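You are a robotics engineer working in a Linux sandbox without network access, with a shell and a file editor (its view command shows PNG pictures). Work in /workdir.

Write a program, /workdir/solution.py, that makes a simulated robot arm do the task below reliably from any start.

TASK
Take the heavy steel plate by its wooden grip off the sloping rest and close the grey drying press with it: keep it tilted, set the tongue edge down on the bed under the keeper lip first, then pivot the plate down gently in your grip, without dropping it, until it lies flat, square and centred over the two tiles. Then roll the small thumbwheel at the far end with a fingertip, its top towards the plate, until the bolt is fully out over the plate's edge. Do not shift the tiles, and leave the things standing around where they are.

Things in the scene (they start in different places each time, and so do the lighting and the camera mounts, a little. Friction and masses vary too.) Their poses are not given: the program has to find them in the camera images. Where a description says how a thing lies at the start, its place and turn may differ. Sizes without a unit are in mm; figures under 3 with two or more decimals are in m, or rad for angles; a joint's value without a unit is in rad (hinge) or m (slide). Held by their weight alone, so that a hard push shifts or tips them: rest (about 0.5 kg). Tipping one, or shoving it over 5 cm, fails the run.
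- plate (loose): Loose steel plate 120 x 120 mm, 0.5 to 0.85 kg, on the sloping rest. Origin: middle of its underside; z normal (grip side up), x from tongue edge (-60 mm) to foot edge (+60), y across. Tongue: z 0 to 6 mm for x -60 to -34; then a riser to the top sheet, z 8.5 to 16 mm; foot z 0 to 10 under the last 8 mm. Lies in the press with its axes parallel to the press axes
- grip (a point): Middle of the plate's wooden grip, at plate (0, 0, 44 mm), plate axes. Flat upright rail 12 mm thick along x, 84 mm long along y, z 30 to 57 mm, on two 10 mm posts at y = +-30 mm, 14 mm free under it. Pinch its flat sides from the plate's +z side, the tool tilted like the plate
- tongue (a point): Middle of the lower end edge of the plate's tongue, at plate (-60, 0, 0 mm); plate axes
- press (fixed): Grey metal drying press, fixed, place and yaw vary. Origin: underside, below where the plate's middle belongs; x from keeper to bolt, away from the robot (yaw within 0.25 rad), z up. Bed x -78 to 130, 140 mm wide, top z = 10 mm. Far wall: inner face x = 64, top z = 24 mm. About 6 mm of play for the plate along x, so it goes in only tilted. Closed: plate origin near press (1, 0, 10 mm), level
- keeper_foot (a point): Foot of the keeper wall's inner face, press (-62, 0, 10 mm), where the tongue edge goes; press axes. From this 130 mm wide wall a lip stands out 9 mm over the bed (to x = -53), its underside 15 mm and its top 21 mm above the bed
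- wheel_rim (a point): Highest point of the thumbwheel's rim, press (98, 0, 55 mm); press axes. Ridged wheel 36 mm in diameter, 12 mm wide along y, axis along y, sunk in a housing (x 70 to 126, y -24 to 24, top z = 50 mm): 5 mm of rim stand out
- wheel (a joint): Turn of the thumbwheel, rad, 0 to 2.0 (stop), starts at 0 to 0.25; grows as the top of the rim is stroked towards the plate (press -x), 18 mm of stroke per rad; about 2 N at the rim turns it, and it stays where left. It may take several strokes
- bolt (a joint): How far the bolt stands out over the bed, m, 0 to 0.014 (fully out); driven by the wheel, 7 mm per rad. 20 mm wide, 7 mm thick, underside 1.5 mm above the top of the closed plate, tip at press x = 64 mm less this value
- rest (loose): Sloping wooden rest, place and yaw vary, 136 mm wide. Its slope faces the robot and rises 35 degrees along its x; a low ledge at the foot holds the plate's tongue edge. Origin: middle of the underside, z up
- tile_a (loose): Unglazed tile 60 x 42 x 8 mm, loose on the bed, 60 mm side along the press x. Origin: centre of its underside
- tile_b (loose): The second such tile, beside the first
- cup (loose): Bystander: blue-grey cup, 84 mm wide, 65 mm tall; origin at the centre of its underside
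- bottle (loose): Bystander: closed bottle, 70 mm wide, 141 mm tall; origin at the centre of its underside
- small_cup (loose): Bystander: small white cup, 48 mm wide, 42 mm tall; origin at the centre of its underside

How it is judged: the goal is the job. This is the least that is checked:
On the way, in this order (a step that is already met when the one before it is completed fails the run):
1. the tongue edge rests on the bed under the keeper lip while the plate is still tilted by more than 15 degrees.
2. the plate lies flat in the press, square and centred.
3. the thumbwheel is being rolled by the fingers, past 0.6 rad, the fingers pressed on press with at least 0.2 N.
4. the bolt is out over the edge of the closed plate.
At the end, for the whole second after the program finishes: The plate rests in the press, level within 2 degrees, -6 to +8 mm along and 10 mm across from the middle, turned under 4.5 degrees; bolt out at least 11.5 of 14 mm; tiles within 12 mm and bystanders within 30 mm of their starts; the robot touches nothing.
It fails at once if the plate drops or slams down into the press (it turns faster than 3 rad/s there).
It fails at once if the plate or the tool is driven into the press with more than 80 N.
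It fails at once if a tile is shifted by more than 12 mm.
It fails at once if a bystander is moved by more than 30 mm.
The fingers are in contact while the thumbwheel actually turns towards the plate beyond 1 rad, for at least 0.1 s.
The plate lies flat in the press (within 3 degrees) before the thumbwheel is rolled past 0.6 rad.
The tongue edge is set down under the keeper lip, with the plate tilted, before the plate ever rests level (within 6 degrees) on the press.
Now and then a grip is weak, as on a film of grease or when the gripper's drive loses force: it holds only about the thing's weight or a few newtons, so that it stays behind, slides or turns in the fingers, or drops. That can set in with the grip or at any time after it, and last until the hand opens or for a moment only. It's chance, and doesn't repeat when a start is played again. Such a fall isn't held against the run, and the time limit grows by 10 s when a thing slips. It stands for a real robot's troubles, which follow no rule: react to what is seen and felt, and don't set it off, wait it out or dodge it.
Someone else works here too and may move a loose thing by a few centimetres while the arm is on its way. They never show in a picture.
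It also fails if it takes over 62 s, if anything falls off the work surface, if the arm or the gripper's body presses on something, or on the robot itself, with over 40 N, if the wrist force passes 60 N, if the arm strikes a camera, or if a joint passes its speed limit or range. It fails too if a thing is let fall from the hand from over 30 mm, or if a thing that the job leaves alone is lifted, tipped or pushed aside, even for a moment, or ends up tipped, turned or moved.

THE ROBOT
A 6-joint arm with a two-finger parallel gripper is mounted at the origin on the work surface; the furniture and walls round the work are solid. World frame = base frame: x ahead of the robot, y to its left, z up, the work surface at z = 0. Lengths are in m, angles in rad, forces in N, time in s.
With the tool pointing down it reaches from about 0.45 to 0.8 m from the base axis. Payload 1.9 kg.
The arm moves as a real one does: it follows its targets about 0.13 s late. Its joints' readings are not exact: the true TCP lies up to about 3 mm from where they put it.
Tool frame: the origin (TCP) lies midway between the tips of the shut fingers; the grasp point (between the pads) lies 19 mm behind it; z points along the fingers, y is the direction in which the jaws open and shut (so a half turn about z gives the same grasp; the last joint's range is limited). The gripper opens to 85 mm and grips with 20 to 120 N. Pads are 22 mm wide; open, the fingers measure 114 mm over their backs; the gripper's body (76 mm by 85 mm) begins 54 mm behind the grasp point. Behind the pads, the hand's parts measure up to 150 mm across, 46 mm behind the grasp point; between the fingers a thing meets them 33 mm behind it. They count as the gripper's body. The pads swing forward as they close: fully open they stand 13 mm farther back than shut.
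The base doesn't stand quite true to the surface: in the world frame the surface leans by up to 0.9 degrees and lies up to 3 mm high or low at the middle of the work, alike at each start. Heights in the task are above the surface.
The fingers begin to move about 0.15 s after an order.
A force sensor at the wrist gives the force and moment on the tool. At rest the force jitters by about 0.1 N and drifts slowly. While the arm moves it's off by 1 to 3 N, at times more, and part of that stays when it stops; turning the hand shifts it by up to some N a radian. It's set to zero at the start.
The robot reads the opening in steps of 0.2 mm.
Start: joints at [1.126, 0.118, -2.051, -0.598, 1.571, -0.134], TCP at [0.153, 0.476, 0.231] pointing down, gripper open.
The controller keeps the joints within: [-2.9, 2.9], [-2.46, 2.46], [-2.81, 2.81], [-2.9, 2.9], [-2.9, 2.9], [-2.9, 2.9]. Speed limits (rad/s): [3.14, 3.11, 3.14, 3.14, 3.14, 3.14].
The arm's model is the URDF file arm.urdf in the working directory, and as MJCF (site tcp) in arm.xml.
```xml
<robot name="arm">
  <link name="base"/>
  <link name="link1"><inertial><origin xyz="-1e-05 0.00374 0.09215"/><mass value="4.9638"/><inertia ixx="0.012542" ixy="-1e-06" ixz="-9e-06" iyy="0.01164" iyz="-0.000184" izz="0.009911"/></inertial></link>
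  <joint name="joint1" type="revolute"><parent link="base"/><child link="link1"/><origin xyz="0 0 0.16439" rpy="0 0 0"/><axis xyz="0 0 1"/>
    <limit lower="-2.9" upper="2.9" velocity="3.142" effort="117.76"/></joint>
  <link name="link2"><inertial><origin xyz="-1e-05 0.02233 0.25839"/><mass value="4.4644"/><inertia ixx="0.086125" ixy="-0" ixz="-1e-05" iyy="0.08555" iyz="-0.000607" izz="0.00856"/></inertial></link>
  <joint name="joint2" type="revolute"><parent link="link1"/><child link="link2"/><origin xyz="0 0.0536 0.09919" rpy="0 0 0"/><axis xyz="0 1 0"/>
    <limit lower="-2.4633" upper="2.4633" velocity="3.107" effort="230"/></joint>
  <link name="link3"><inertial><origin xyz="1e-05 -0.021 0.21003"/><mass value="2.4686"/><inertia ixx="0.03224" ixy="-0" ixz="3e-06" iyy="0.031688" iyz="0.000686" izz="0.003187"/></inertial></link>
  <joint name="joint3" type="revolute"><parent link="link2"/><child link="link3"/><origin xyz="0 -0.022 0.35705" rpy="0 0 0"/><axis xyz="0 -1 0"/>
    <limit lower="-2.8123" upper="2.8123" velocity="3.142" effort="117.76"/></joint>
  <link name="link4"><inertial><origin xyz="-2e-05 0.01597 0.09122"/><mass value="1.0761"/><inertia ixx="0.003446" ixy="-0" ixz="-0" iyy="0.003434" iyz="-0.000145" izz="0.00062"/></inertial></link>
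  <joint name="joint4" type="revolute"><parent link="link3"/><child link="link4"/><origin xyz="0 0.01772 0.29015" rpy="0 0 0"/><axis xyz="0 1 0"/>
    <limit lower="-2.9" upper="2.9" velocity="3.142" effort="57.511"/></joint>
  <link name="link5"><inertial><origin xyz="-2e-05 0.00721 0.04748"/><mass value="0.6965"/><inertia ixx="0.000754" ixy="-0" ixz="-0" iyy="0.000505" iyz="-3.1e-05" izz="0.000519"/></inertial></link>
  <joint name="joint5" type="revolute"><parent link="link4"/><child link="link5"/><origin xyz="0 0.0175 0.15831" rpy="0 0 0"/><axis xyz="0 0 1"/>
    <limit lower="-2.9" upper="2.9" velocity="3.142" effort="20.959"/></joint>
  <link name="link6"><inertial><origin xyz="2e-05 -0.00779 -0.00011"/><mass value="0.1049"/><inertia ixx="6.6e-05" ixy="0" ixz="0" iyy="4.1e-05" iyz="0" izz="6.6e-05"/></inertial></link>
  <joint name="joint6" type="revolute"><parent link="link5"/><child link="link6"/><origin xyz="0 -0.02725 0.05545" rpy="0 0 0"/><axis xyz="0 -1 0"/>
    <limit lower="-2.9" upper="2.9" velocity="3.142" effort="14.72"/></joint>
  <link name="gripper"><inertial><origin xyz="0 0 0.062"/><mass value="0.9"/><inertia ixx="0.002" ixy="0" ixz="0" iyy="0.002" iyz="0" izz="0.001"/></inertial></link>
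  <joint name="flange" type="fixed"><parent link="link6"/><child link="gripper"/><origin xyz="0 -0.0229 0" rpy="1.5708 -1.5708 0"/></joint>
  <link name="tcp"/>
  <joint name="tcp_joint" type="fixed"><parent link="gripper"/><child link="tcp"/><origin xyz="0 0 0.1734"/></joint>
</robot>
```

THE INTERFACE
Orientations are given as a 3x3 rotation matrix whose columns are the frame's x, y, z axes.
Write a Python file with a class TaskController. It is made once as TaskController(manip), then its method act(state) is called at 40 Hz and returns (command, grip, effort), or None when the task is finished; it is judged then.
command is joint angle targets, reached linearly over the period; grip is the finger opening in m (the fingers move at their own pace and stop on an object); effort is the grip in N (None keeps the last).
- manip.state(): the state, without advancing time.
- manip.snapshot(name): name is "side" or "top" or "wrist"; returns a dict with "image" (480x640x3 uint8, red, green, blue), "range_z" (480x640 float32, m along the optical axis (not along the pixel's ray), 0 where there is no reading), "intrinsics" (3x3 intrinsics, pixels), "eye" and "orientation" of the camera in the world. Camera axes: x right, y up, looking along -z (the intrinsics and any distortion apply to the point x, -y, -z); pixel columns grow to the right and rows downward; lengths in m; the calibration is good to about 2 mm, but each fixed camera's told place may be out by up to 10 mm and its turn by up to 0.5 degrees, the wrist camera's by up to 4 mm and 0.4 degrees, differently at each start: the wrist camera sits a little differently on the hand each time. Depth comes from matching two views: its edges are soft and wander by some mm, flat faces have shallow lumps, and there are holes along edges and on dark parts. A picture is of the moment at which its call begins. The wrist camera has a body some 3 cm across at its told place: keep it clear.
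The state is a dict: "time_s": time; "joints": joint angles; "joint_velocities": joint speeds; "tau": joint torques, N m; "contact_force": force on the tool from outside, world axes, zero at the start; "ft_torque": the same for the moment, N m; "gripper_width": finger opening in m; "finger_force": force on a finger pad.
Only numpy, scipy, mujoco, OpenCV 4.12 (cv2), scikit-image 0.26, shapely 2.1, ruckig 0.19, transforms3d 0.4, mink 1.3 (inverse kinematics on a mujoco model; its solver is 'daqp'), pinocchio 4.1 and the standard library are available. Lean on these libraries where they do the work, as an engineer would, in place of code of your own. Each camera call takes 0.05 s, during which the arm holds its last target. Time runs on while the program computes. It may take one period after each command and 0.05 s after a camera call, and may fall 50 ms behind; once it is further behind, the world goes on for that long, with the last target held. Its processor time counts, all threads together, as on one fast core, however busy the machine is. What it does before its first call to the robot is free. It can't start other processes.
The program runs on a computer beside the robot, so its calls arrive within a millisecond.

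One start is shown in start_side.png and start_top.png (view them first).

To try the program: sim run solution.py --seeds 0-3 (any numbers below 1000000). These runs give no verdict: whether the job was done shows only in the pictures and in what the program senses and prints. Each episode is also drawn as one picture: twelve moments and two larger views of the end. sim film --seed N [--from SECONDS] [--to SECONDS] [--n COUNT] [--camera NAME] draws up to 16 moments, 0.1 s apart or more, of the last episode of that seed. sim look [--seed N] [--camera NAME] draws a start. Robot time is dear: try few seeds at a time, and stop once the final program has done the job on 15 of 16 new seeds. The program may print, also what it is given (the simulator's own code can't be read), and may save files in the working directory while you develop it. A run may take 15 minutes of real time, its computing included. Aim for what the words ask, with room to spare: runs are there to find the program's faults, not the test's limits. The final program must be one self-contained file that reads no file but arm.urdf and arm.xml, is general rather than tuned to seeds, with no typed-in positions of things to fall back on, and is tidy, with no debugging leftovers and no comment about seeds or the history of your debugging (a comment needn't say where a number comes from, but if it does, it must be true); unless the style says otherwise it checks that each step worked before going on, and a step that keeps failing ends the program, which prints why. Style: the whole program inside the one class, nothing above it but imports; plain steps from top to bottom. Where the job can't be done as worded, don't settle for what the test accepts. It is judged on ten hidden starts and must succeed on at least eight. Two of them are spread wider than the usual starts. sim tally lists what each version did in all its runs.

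View /workdir/start_side.png

View /workdir/start_top.png

```bash
cd /workdir; ls -la; cat arm.xml; sim --help; sim run --help; nproc
```

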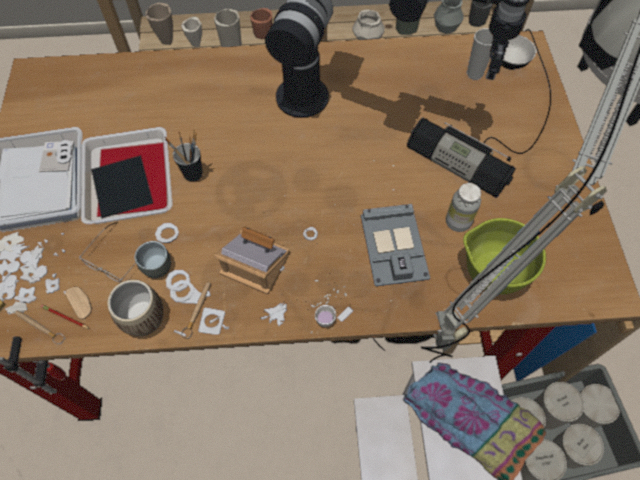

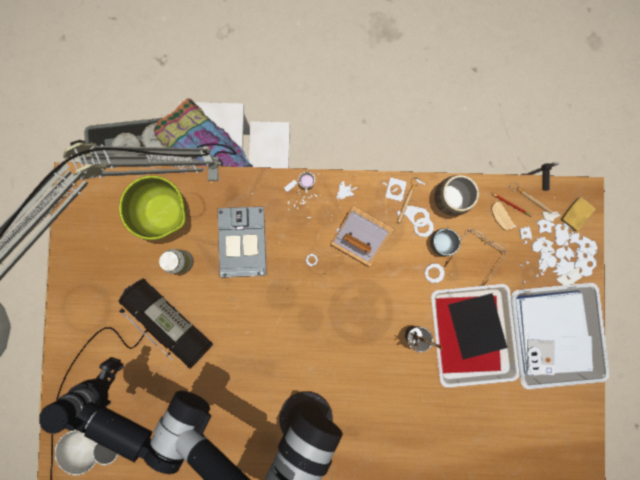

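```text
total 940
drwxr-xr-x  3 agent agent   4096 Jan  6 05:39 .
drwxr-xr-x 23 root  root    4096 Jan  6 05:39 ..
-rw-r--r--  1 agent agent   3038 Jan  1  1970 arm.urdf
-rw-r--r--  1 agent agent   2075 Jan  1  1970 arm.xml
drwxr-xr-x  2 agent agent   4096 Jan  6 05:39 pics
-rw-r--r--  1 agent agent 528851 Jan  1  1970 start_side.png
-rw-r--r--  1 agent agent 406353 Jan  1  1970 start_top.png
<mujoco model="arm">
  <compiler angle="radian" eulerseq="XYZ"/>
  <worldbody>
    <body name="link1" pos="0 0 0.16439" euler="0 0 0">
      <joint name="joint1" axis="0 0 1" range="-2.9 2.9" armature="2.7"/>
      <inertial pos="-1e-05 0.00374 0.09215" mass="4.9638" fullinertia="0.012542 0.01164 0.009911 -1e-06 -9e-06 -0.000184"/>
      <body name="link2" pos="0 0.0536 0.09919" euler="0 0 0">
        <joint name="joint2" axis="0 1 0" range="-2.4633 2.4633" armature="7.08"/>
        <inertial pos="-1e-05 0.02233 0.25839" mass="4.4644" fullinertia="0.086125 0.08555 0.00856 -0 -1e-05 -0.000607"/>
        <body name="link3" pos="0 -0.022 0.35705" euler="0 0 0">
          <joint name="joint3" axis="0 -1 0" range="-2.8123 2.8123" armature="2.45"/>
          <inertial pos="1e-05 -0.021 0.21003" mass="2.4686" fullinertia="0.03224 0.031688 0.003187 -0 3e-06 0.000686"/>
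          <body name="link4" pos="0 0.01772 0.29015" euler="0 0 0">
            <joint name="joint4" axis="0 1 0" range="-2.9 2.9" armature="0.511"/>
            <inertial pos="-2e-05 0.01597 0.09122" mass="1.0761" fullinertia="0.003446 0.003434 0.00062 -0 -0 -0.000145"/>
            <body name="link5" pos="0 0.0175 0.15831" euler="0 0 0">
              <joint name="joint5" axis="0 0 1" range="-2.9 2.9" armature="0.273"/>
              <inertial pos="-2e-05 0.00721 0.04748" mass="0.6965" fullinertia="0.000754 0.000505 0.000519 -0 -0 -3.1e-05"/>
              <body name="link6" pos="0 -0.02725 0.05545" euler="0 0 0">
                <joint name="joint6" axis="0 -1 0" range="-2.9 2.9" armature="0.228"/>
                <inertial pos="2e-05 -0.00779 -0.00011" mass="0.1049" fullinertia="6.6e-05 4.1e-05 6.6e-05 0 0 0"/>
                <body name="gripper" pos="0 -0.0229 0" euler="1.5708 -1.5708 0">
                  <inertial pos="0 0 0.062" mass="0.9" diaginertia="0.002 0.002 0.001"/>
                  <site name="tcp" pos="0 0 0.1734"/>
                </body>
              </body>
            </body>
          </body>
        </body>
      </body>
    </body>
  </worldbody>
</mujoco>usage: sim [-h] {run,look,film,tally} ...

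positional arguments:
  {run,look,film,tally}

options:
  -h, --help            show this help message and exit
usage: sim run [-h] [--seeds SEEDS] [--film] program

positional arguments:
  program

options:
  -h, --help     show this help message and exit
  --seeds SEEDS
  --film
4
```

```bash
cd /workdir; sim look --help; sim film --help; sim tally; for s in 1 2 3 4 5 6; do sim look --seed $s --camera top; done; ls pics; python -V; python -c "import matplotlib; print(matplotlib.__version__)"
```

```text
usage: sim look [-h] [--seed SEED] [--camera CAMERA]

options:
  -h, --help       show this help message and exit
  --seed SEED
  --camera CAMERA
usage: sim film [-h] [--seed SEED] [--from START] [--to STOP] [--n N]
                [--camera CAMERA]

options:
  -h, --help       show this help message and exit
  --seed SEED
  --from START
  --to STOP
  --n N
  --camera CAMERA
no runs yet
picture: /workdir/pics/look_1.png
picture: /workdir/pics/look_2.png
picture: /workdir/pics/look_3.png
picture: /workdir/pics/look_4.png
picture: /workdir/pics/look_5.png
picture: /workdir/pics/look_6.png
look_1.png
look_2.png
look_3.png
look_4.png
look_5.png
look_6.png
Python 3.13.15
Traceback (most recent call last):
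  File "<string>", line 1, in <module>
    import matplotlib; print(matplotlib.__version__)
    ^^^^^^^^^^^^^^^^^
ModuleNotFoundError: No module named 'matplotlib'
```

```bash
cd /workdir; python -c "
import cv2,numpy as np
ims=[cv2.imread(f'pics/look_{i}.png') for i in range(1,7)]
print(ims[0].shape)
cv2.imwrite('m.png',np.vstack([np.hstack(ims[:3]),np.hstack(ims[3:])]))"
```

View /workdir/m.png

```text
(480, 640, 3)
```

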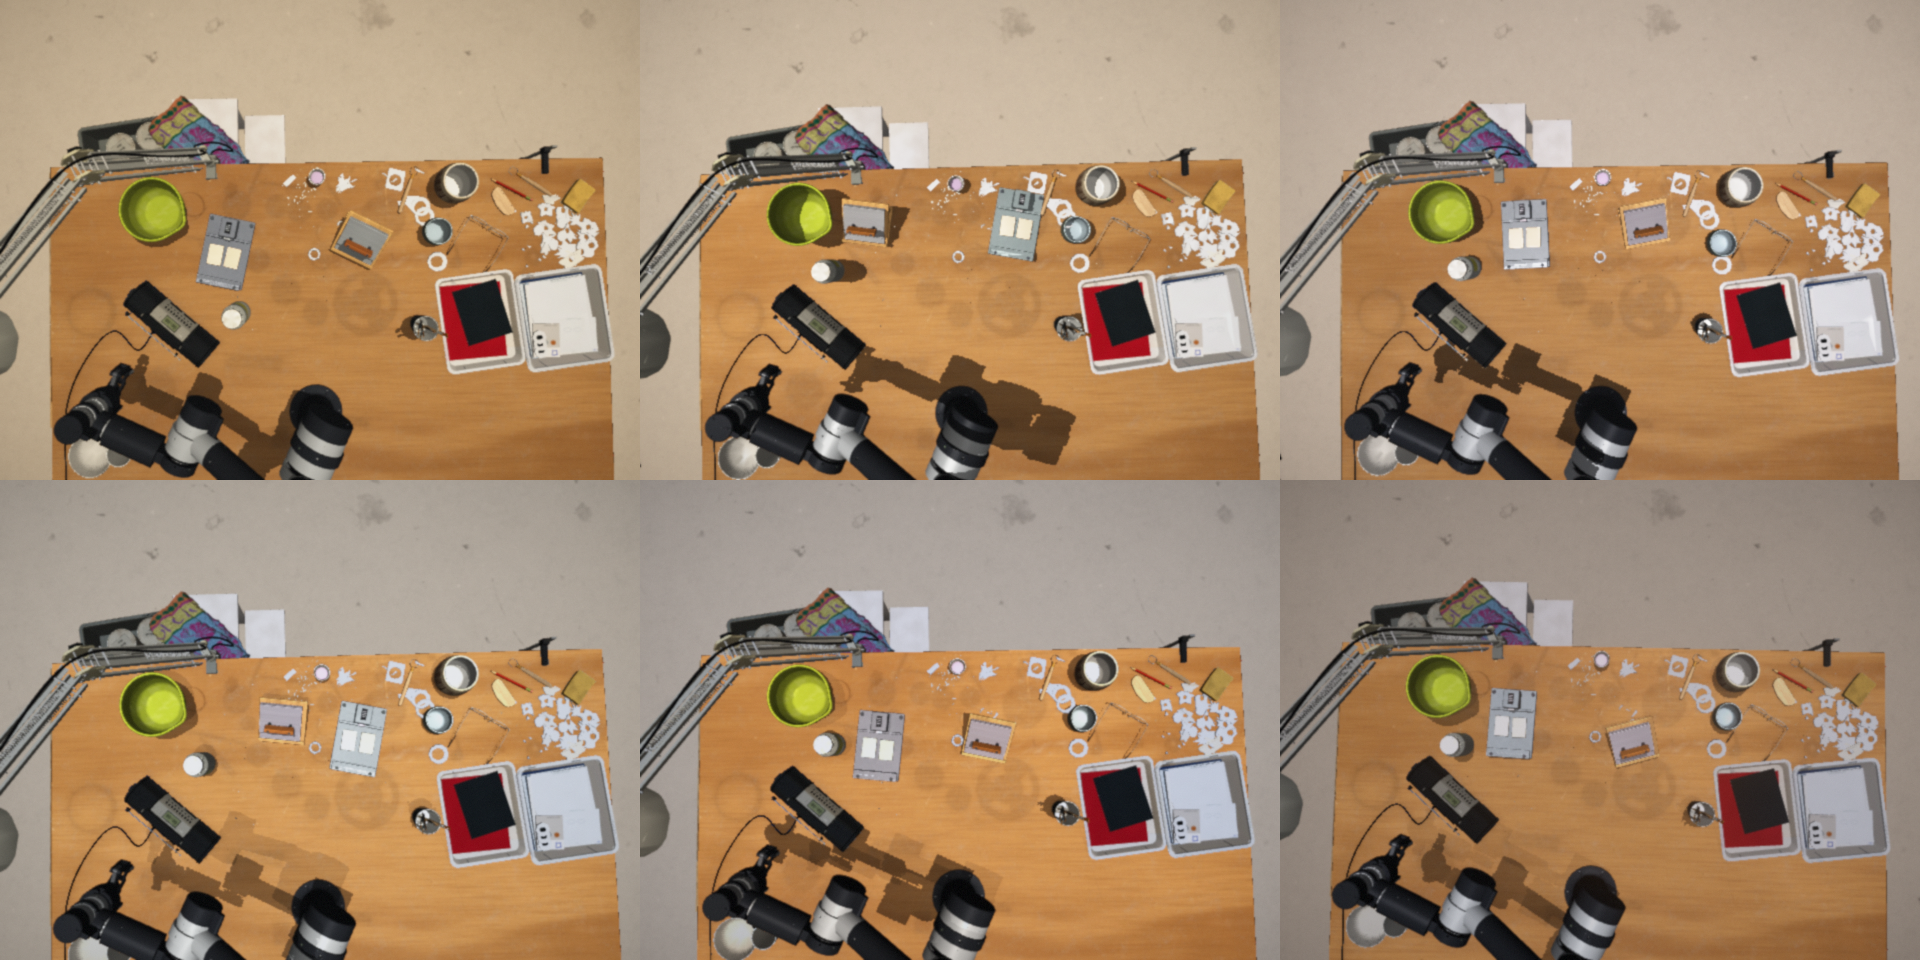

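```bash
cd /workdir; mkdir -p d; cat > cap.py <<'E'
import pickle,glob,numpy as np
class TaskController:
    def __init__(s,m):
        s.m=m
        d={n:m.snapshot(n) for n in('top','side','wrist')}
        d['state']=m.state()
        k=len(glob.glob('d/cap_*.pkl'))
        import os,time
        pickle.dump(d,open(f'd/cap_{time.time_ns()}.pkl','wb'))
        print(d['state'])
        for n in('top','side','wrist'): print(n,{k:v for k,v in d[n].items() if k not in('image','range_z')})
    def act(s,st): return None
E
time sim run cap.py --seeds 0-0; for s in 1 2 4; do sim run cap.py --seeds $s >/dev/null; done; ls d
```

```text
seed 0: ran (1.45 s)
  peaks (forces smoothed over 0.04 s; joint_speed as a share of its limit): {'wrist_N': 0.04, 'joint_speed': 0.0}
  printed:
    {'time_s': 0.15, 'joints': array([ 1.12600436,  0.11821016, -2.05139217, -0.59757146,  1.57080441,
           -0.13399734]), 'joint_velocities': array([-4.46002255e-04,  8.41506294e-05,  1.34345213e-03,  5.42511334e-04,
           -7.75206521e-04,  6.19365478e-04]), 'tau': array([-1.66948140e-01, -2.62379608e+01,  1.51880399e+01, -4.39061807e+00,
           -6.86241934e-03, -2.91228233e-03]), 'contact_force': array([ 0.00959836,  0.07965113, -0.06870293]), 'ft_torque': array([ 0.00468794, -0.00938368,  0.00311083]), 'finger_force': 0.0, 'gripper_width': 0.0854}
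    top {'intrinsics': array([[473.51097463,   0.        , 314.65899051],
           [  0.        , 473.51097463, 237.61808381],
           [  0.        ,   0.        ,   1.        ]]), 'eye': array([0.49575017, 0.01909131, 1.43817655]), 'orientation': array([[-1.45522900e-04,  9.99251097e-01, -3.86939789e-02],
           [-9.99999868e-01, -1.26355100e-04,  4.97814117e-04],
           [ 4.92552121e-04,  3.86940463e-02,  9.99250984e-01]])}
    side {'intrinsics': array([[582.95731108,   0.        , 318.96852577],
           [  0.        , 582.95731108, 235.74652896],
           [  0.        ,   0.        ,   1.        ]]), 'eye': array([ 1.22062144, -0.01387062,  1.3219797 ]), 'orientation': array([[ 0.01275209, -0.87013007,  0.49265714],
           [ 0.99990986,  0.01316725, -0.00262601],
           [-0.00420197,  0.49264622,  0.87021954]])}
    wrist {'intrinsics': array([[365.79866109,   0.        , 317.95429001],
           [  0.        , 365.79866109, 235.58007447],
           [  0.        ,   0.        ,   1.        ]]), 'eye': array([0.16169938, 0.56125681, 0.37253563]), 'orientation': array([[ 0.95208688,  0.28931913,  0.09912124],
           [-0.30582538,  0.89942414,  0.31226119],
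           [ 0.0011911 , -0.32761357,  0.94481106]])}
1 run
cap_1799214022899902817.pkl
cap_1799214026001606325.pkl
cap_1799214028591738578.pkl
cap_1799214031592507824.pkl

real	0m4.091s
user	0m0.018s
sys	0m0.008s
```

```bash
cd /workdir; cat > u.py <<'E'
import pickle,glob,numpy as np,cv2,mujoco
np.set_printoptions(precision=4,suppress=True,linewidth=150)
def cloud(s):
    K=s['intrinsics'];z=s['range_z'];v,u=np.mgrid[:480,:640]
    p=np.stack([(u-K[0,2])/K[0,0]*z,-(v-K[1,2])/K[1,1]*z,-z],-1)
    return p@s['orientation'].T+s['eye'],z>0
def hm(P,ok,lo=-.01,hi=.12):
    c=cv2.applyColorMap(np.clip((P[...,2]-lo)/(hi-lo)*255,0,255).astype('u1'),cv2.COLORMAP_TURBO);c[~ok]=0;return c
M=mujoco.MjModel.from_xml_path('arm.xml');D=mujoco.MjData(M)
def fk(q):
    D.qpos[:]=q;mujoco.mj_kinematics(M,D);return D.site_xpos[0].copy(),D.site_xmat[0].reshape(3,3).copy()
E
python -c "
from u import *
rows=[]
for f in sorted(glob.glob('d/cap_*'))[:4]:
    d=pickle.load(open(f,'rb'))
    p,R=fk(d['state']['joints']);w=d['wrist'];print(p,R,R.T@(w['eye']-p),R.T@w['orientation'],sep='\n')
    r=[]
    for n in('top','side'):
        P,ok=cloud(d[n]);r.append(cv2.resize(hm(P,ok)[150:350,130:500],None,fx=2,fy=2,interpolation=0))
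    rows.append(np.hstack(r))
cv2.imwrite('m.png',np.vstack(rows[:3]))
P,ok=cloud(w);cv2.imwrite('m2.png',np.hstack([w['image'][...,::-1],hm(P,ok)]))
"
```

View /workdir/m.png

View /workdir/m2.png

```text
[0.1528 0.4758 0.2308]
[[ 0.3058  0.9521 -0.0005]
 [ 0.9521 -0.3058 -0.0011]
 [-0.0012 -0.0002 -1.    ]]
[ 0.0839 -0.0177 -0.1419]
[[-0.      0.9452  0.3265]
 [ 1.      0.0005 -0.0013]
 [-0.0014  0.3265 -0.9452]]
[0.1528 0.4758 0.2308]
[[ 0.3058  0.9521 -0.0006]
 [ 0.9521 -0.3058 -0.0011]
 [-0.0013 -0.0002 -1.    ]]
[ 0.0839 -0.0177 -0.1419]
[[-0.      0.9452  0.3264]
 [ 1.      0.0005 -0.0013]
 [-0.0014  0.3264 -0.9452]]
[0.1528 0.4758 0.2308]
[[ 0.3058  0.9521 -0.0005]
 [ 0.9521 -0.3058 -0.0011]
 [-0.0012 -0.0002 -1.    ]]
[ 0.0839 -0.0176 -0.1419]
[[-0.      0.9452  0.3265]
 [ 1.      0.0005 -0.0013]
 [-0.0013  0.3265 -0.9452]]
[0.1528 0.4758 0.2308]
[[ 0.3058  0.9521 -0.0006]
 [ 0.9521 -0.3058 -0.0011]
 [-0.0012 -0.0002 -1.    ]]
[ 0.0839 -0.0177 -0.1419]
[[-0.      0.9452  0.3264]
 [ 1.      0.0005 -0.0013]
 [-0.0014  0.3264 -0.9452]]
```

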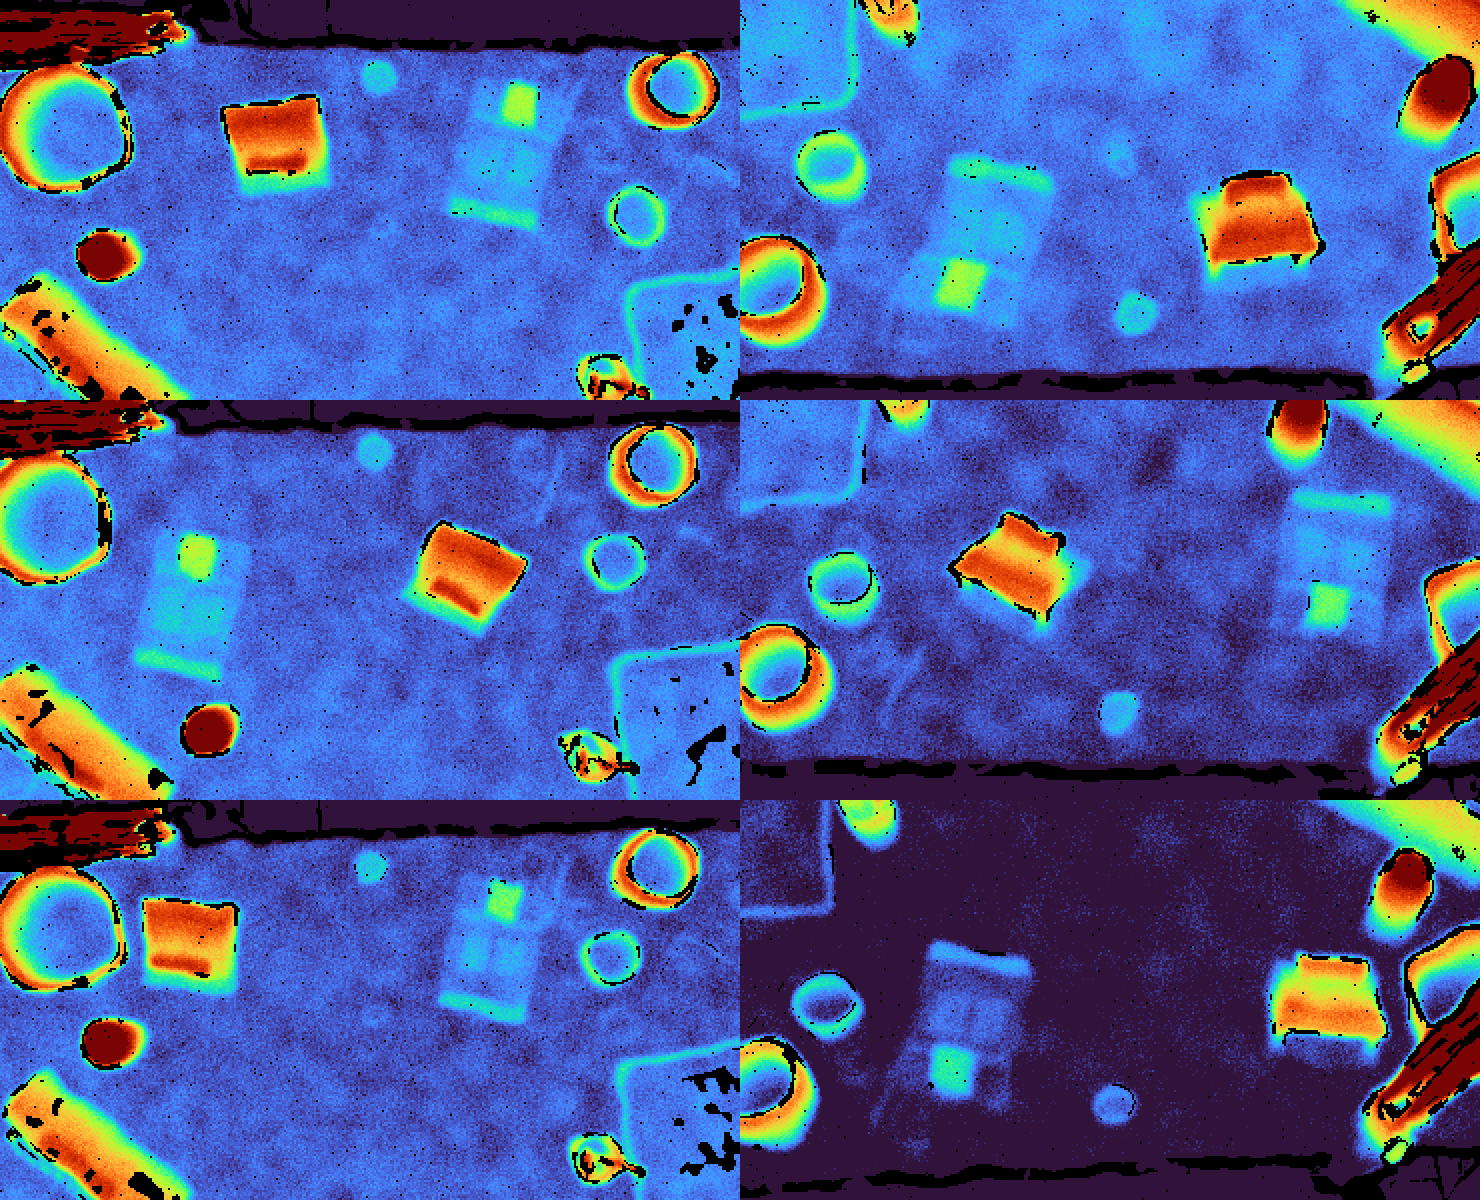

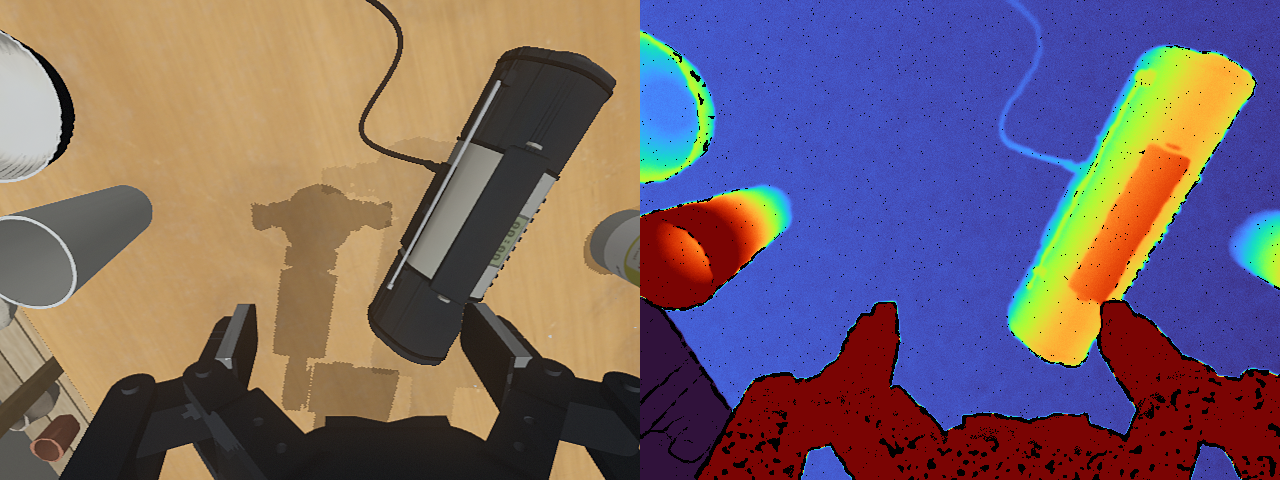

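```bash
cd /workdir; cat > t1.py <<'E'
from u import *
import time
from scipy import ndimage as ni
for f in sorted(glob.glob('d/cap_*'))[:4]:
    d=pickle.load(open(f,'rb'))
    P,ok=cloud(d['top']);p=P[ok]
    p=p[(p[:,0]>.25)&(p[:,0]<.95)&(abs(p[:,1])<.55)]
    t=p[abs(p[:,2])<.03]
    for th in(.01,.006,.004,.004):
        A=np.c_[t[:,:2],np.ones(len(t))];c=np.linalg.lstsq(A,t[:,2])[0];r=t[:,2]-A@c;t=t[abs(r-np.median(r))<th]
    print(c,r.std())
    h=p[:,2]-np.c_[p[:,:2],np.ones(len(p))]@c
    q=p[h>.16];print(q.min(0),q.max(0)); 
    for y in np.arange(.2,.55,.05):
        k=(q[:,1]>y)&(q[:,1]<y+.05)
        if k.any():print(round(y,2),q[k].min(0),q[k].max(0))
E
python t1.py
```

```text
[-0.0111 -0.0012  0.0118] 0.0021608061515260317
[0.5206 0.323  0.1633] [0.7665 0.55   0.5442]
0.3 [0.7213 0.323  0.1633] [0.7632 0.3498 0.2195]
0.35 [0.6945 0.35   0.1641] [0.7665 0.3998 0.3363]
0.4 [0.6576 0.4001 0.1691] [0.7441 0.4499 0.4805]
0.45 [0.5969 0.45   0.1704] [0.7349 0.5    0.5013]
0.5 [0.5206 0.5    0.2754] [0.7474 0.55   0.5442]
[-0.0123  0.007   0.0108] 0.002169236380162315
[0.5157 0.3381 0.1647] [0.7483 0.55   0.5352]
0.3 [0.7098 0.3381 0.1654] [0.7364 0.3499 0.2014]
0.35 [0.6893 0.3504 0.1647] [0.7483 0.4    0.2998]
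0.4 [0.6468 0.4    0.1667] [0.739  0.4499 0.4566]
0.45 [0.588  0.4501 0.167 ] [0.7428 0.4999 0.4994]
0.5 [0.5157 0.5001 0.1754] [0.7188 0.55   0.5352]
[-0.005   0.0021  0.0052] 0.0021819992704588133
[0.5165 0.327  0.1623] [0.7676 0.55   0.5368]
0.3 [0.7199 0.327  0.1623] [0.7644 0.3497 0.2258]
0.35 [0.698  0.3501 0.164 ] [0.7676 0.3998 0.3078]
0.4 [0.6578 0.4001 0.1645] [0.7523 0.4499 0.4733]
0.45 [0.6065 0.4504 0.1777] [0.7638 0.4999 0.4944]
0.5 [0.5165 0.5    0.1742] [0.7676 0.55   0.5368]
[-0.0114  0.0007 -0.0027] 0.0021668933278412633
[0.5109 0.3241 0.1492] [0.7552 0.55   0.5283]
0.3 [0.7023 0.3241 0.15  ] [0.7502 0.3499 0.2218]
0.35 [0.6877 0.3501 0.1492] [0.7552 0.3999 0.3064]
0.4 [0.6459 0.4    0.1556] [0.7436 0.45   0.4525]
0.45 [0.595  0.45   0.1495] [0.7419 0.5    0.4801]
0.5 [0.5109 0.5    0.1508] [0.7172 0.55   0.5283]
```

```bash
cd /workdir; cat > base.py <<'E'
import cv2
import mink
import mujoco
import numpy as np
import ruckig
from scipy import ndimage
from scipy.optimize import least_squares
from scipy.spatial.transform import Rotation, Slerp
import pickle,time

class TaskController:
    DT = 0.025
    CELL = 0.004
    AREA = (0.30, 0.90, -0.46, 0.46)
    PRESS = np.array([[-78, 130, -70, 70, 0, 10], [-70, -62, -65, 65, 10, 31], [-70, -53, -65, 65, 25, 31],
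                      [64, 70, -65, 65, 10, 24], [70, 126, -24, 24, 10, 50],[-25,35,-46,46,10,18]]) / 1000
    PLATE = np.array([[-60, -34, -60, 60, 0, 6], [-34, 60, -60, 60, 8.5, 16], [-6, 6, -42, 42, 30, 57]]) / 1000

    def __init__(self, manip):
        cv2.setNumThreads(1)
        self.manip = manip
        self.model = mujoco.MjModel.from_xml_path("arm.xml")
        self.arm = mink.Configuration(self.model)
        self.tcp_task = mink.FrameTask("tcp", "site", 1.0, 0.3)
        self.steps = self.job()
        self.grip, self.effort = 0.085, 60.0
        if manip:
          self.state = manip.state()
          self.q = np.array(self.state["joints"])
          self.target = self.forward(self.q)

    def act(self, state):
        self.state = state
        return next(self.steps, None)

    @staticmethod
    def pose(xyz=(0, 0, 0), yaw=0.0, tilt=0.0):
        T = np.eye(4)
        T[:3, :3] = Rotation.from_euler("ZY", [yaw, -tilt]).as_matrix()
        T[:3, 3] = xyz
        return T

    def forward(self, q):
        self.arm.update(q)
        return self.arm.get_transform_frame_to_world("tcp", "site").as_matrix()

    def inverse(self, T, q):
        self.arm.update(q)
        self.tcp_task.set_target(mink.SE3.from_matrix(T))
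        for _ in range(30):
            if np.linalg.norm(self.tcp_task.compute_error(self.arm)) < 2e-5: break
            self.arm.integrate_inplace(mink.solve_ik(self.arm, [self.tcp_task], 1.0, "daqp", 1e-6), 1.0)
        return self.arm.q

    def command(self,T=None):
        if T is not None:
            self.q=self.inverse(T,self.q); self.target=T
        return self.q.copy(), self.grip, self.effort
    def wait(self,t):
        for _ in range(round(t/self.DT)): yield self.command()
    def move(self,T,dur):
        A=self.target; sl=Slerp([0,1],Rotation.from_matrix([A[:3,:3],T[:3,:3]]))
        n=round(dur/self.DT)
        for i in range(1,n+1):
            s=i/n;s=s**3*(10-15*s+6*s*s)
            X=np.eye(4);X[:3,:3]=sl(min(s,1)).as_matrix();X[:3,3]=A[:3,3]+s*(T[:3,3]-A[:3,3])
            yield self.command(X)

    def cloud(self, s):
        K, z = s["intrinsics"], s["range_z"]
        v, u = np.nonzero(z > 0); z = z[v, u]
        p = np.c_[(u - K[0, 2]) / K[0, 0] * z, (K[1, 2] - v) / K[1, 1] * z, -z]
        return p @ s["orientation"].T + s["eye"]

    def raster(self, p, x0, x1, y0, y1):
        shape = round((x1 - x0) / self.CELL), round((y1 - y0) / self.CELL)
        ij = np.floor((p[:, :2] - (x0, y0)) / self.CELL).astype(int)
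        ok = ((ij >= 0) & (ij < shape)).all(1)
        h = np.full(shape, -1, np.float32)
        np.maximum.at(h, tuple(ij[ok].T), p[ok, 2])
        return h

    def height_map(self, shot):
        p = self.cloud(shot)
        x0,x1,y0,y1=self.AREA
        p = p[(p[:,0]>x0)&(p[:,0]<x1)&(p[:,1]>y0)&(p[:,1]<y1)]
        A = np.c_[p[:, :2], np.ones(len(p))]
        on = abs(p[:, 2]) < 0.03
        for band in (0.01, 0.006, 0.004):
            c = np.linalg.lstsq(A[on], p[on, 2])[0]
            r = p[:, 2] - A @ c
            on = abs(r - np.median(r[on])) < band
        p[:, 2] = r
        h = self.raster(p, *self.AREA)
        near = ndimage.distance_transform_edt(h == -1, return_distances=False, return_indices=True)
        return np.clip(h[tuple(near)],0,.3)

    def top_points(self,boxes):
        return np.vstack([np.stack(np.meshgrid(np.arange(b[0],b[1],.002),np.arange(b[2],b[3],.002),b[5]),-1).reshape(-1,3) for b in boxes])

    def match(self,h,boxes,poses,half):
        pts=self.top_points(boxes);best=(np.inf,)
        for T in poses:
            t=self.raster(pts@T[:3,:3].T+T[:3,3],-half,half,-half,half)
            m=ndimage.binary_dilation(t>-1,iterations=4).astype('f4');t=cv2.GaussianBlur(np.maximum(t,0),(0,0),1)
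            e=cv2.matchTemplate(h,t,cv2.TM_SQDIFF,mask=m)/m.sum()
            i=np.unravel_index(e.argmin(),e.shape)
            if e[i]<best[0]:
                X=T.copy();X[:2,3]+=np.array(i)*self.CELL+half+self.AREA[::2];best=(e[i],X)
        return best[0]**.5,best[1]

    def hold(self,T,xyz):
        G=np.eye(4);G[:3,:3]=[[0,-1,0],[-1,0,0],[0,0,-1]];G[:3,3]=xyz
        return T@G
    def snap(self,n):
        s=self.manip.snapshot('wrist');s['state']=self.manip.state();s['target']=self.target;self.log[n]=s
    def job(self):
        self.log={}
        top=self.manip.snapshot('top');self.log['top']=top
        h=self.height_map(top)
        e,press=self.match(h,self.PRESS,[self.pose(yaw=a) for a in np.arange(-.4,.41,.1)],.16);print(e,press)
        e,plate=self.match(h,self.PLATE,[self.pose((0,0,.065),a,.61) for a in np.arange(-.9,.91,.1)],.12);print(e,plate)
        self.log['press0']=press;self.log['plate0']=plate
        print(self.state['time_s'],self.manip.state()['time_s'])
        yield from self.move(self.hold(press,(.025,.04,.2)),3)
        yield from self.wait(.4);self.snap('press')
        self.grip=0.0
        yield from self.wait(1);self.snap('shut')
        self.grip=0.045
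        yield from self.move(self.hold(plate,(0,0,.15)),2.5)
        yield from self.wait(.4);self.snap('plate')
        print(self.q)
        pickle.dump(self.log,open(f'd/v_{time.time_ns()}.pkl','wb'))
E
cat > t2.py <<'E'
from u import *
from base import *
c=TaskController(None)
for f in sorted(glob.glob('d/cap_*'))[:4]:
    d=pickle.load(open(f,'rb'));t=time.process_time()
    h=c.height_map(d['top'])
    e,T=c.match(h,c.PRESS,[c.pose(yaw=a) for a in np.arange(-.4,.41,.1)],.16);print(e,T[:3,3],np.arctan2(T[1,0],T[0,0]))
    for z in(.05,.06,.07):
      e,T=c.match(h,c.PLATE,[c.pose((0,0,z),a,.61) for a in np.arange(-.9,.91,.1)],.12);print(e,T[:3,3],np.arctan2(T[1,0],T[0,0]))
    print(time.process_time()-t)
E
python t2.py
```

```text
0.0055372184 [ 0.56 -0.18  0.  ] -0.20000000000000007
0.032231703 [0.596 0.136 0.05 ] 0.7999999999999997
0.030536652 [0.6  0.14 0.06] 0.7999999999999997
0.030303815 [0.6   0.144 0.07 ] 0.7999999999999997
0.531865088
0.0073563666 [0.46  0.288 0.   ] -0.30000000000000004
0.029164257 [ 0.5   -0.152  0.05 ] 0.7999999999999997
0.027239904 [ 0.504 -0.148  0.06 ] 0.7999999999999997
0.027162265 [ 0.504 -0.148  0.07 ] 0.7999999999999997
0.5177194489999999
0.005285593 [ 0.548 -0.176  0.   ] -0.20000000000000007
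0.03132733 [0.584 0.26  0.05 ] 0.7999999999999997
0.030295009 [0.588 0.264 0.06 ] 0.7999999999999997
0.030893547 [0.588 0.268 0.07 ] 0.7999999999999997
0.5188133279999998
0.0051637087 [ 0.46  -0.124  0.   ] -0.20000000000000007
0.03040039 [0.544 0.08  0.05 ] 0.7999999999999997
0.028516801 [0.56  0.096 0.06 ] -0.20000000000000018
0.026402878 [0.564 0.096 0.07 ] -0.20000000000000018
0.522614688
```

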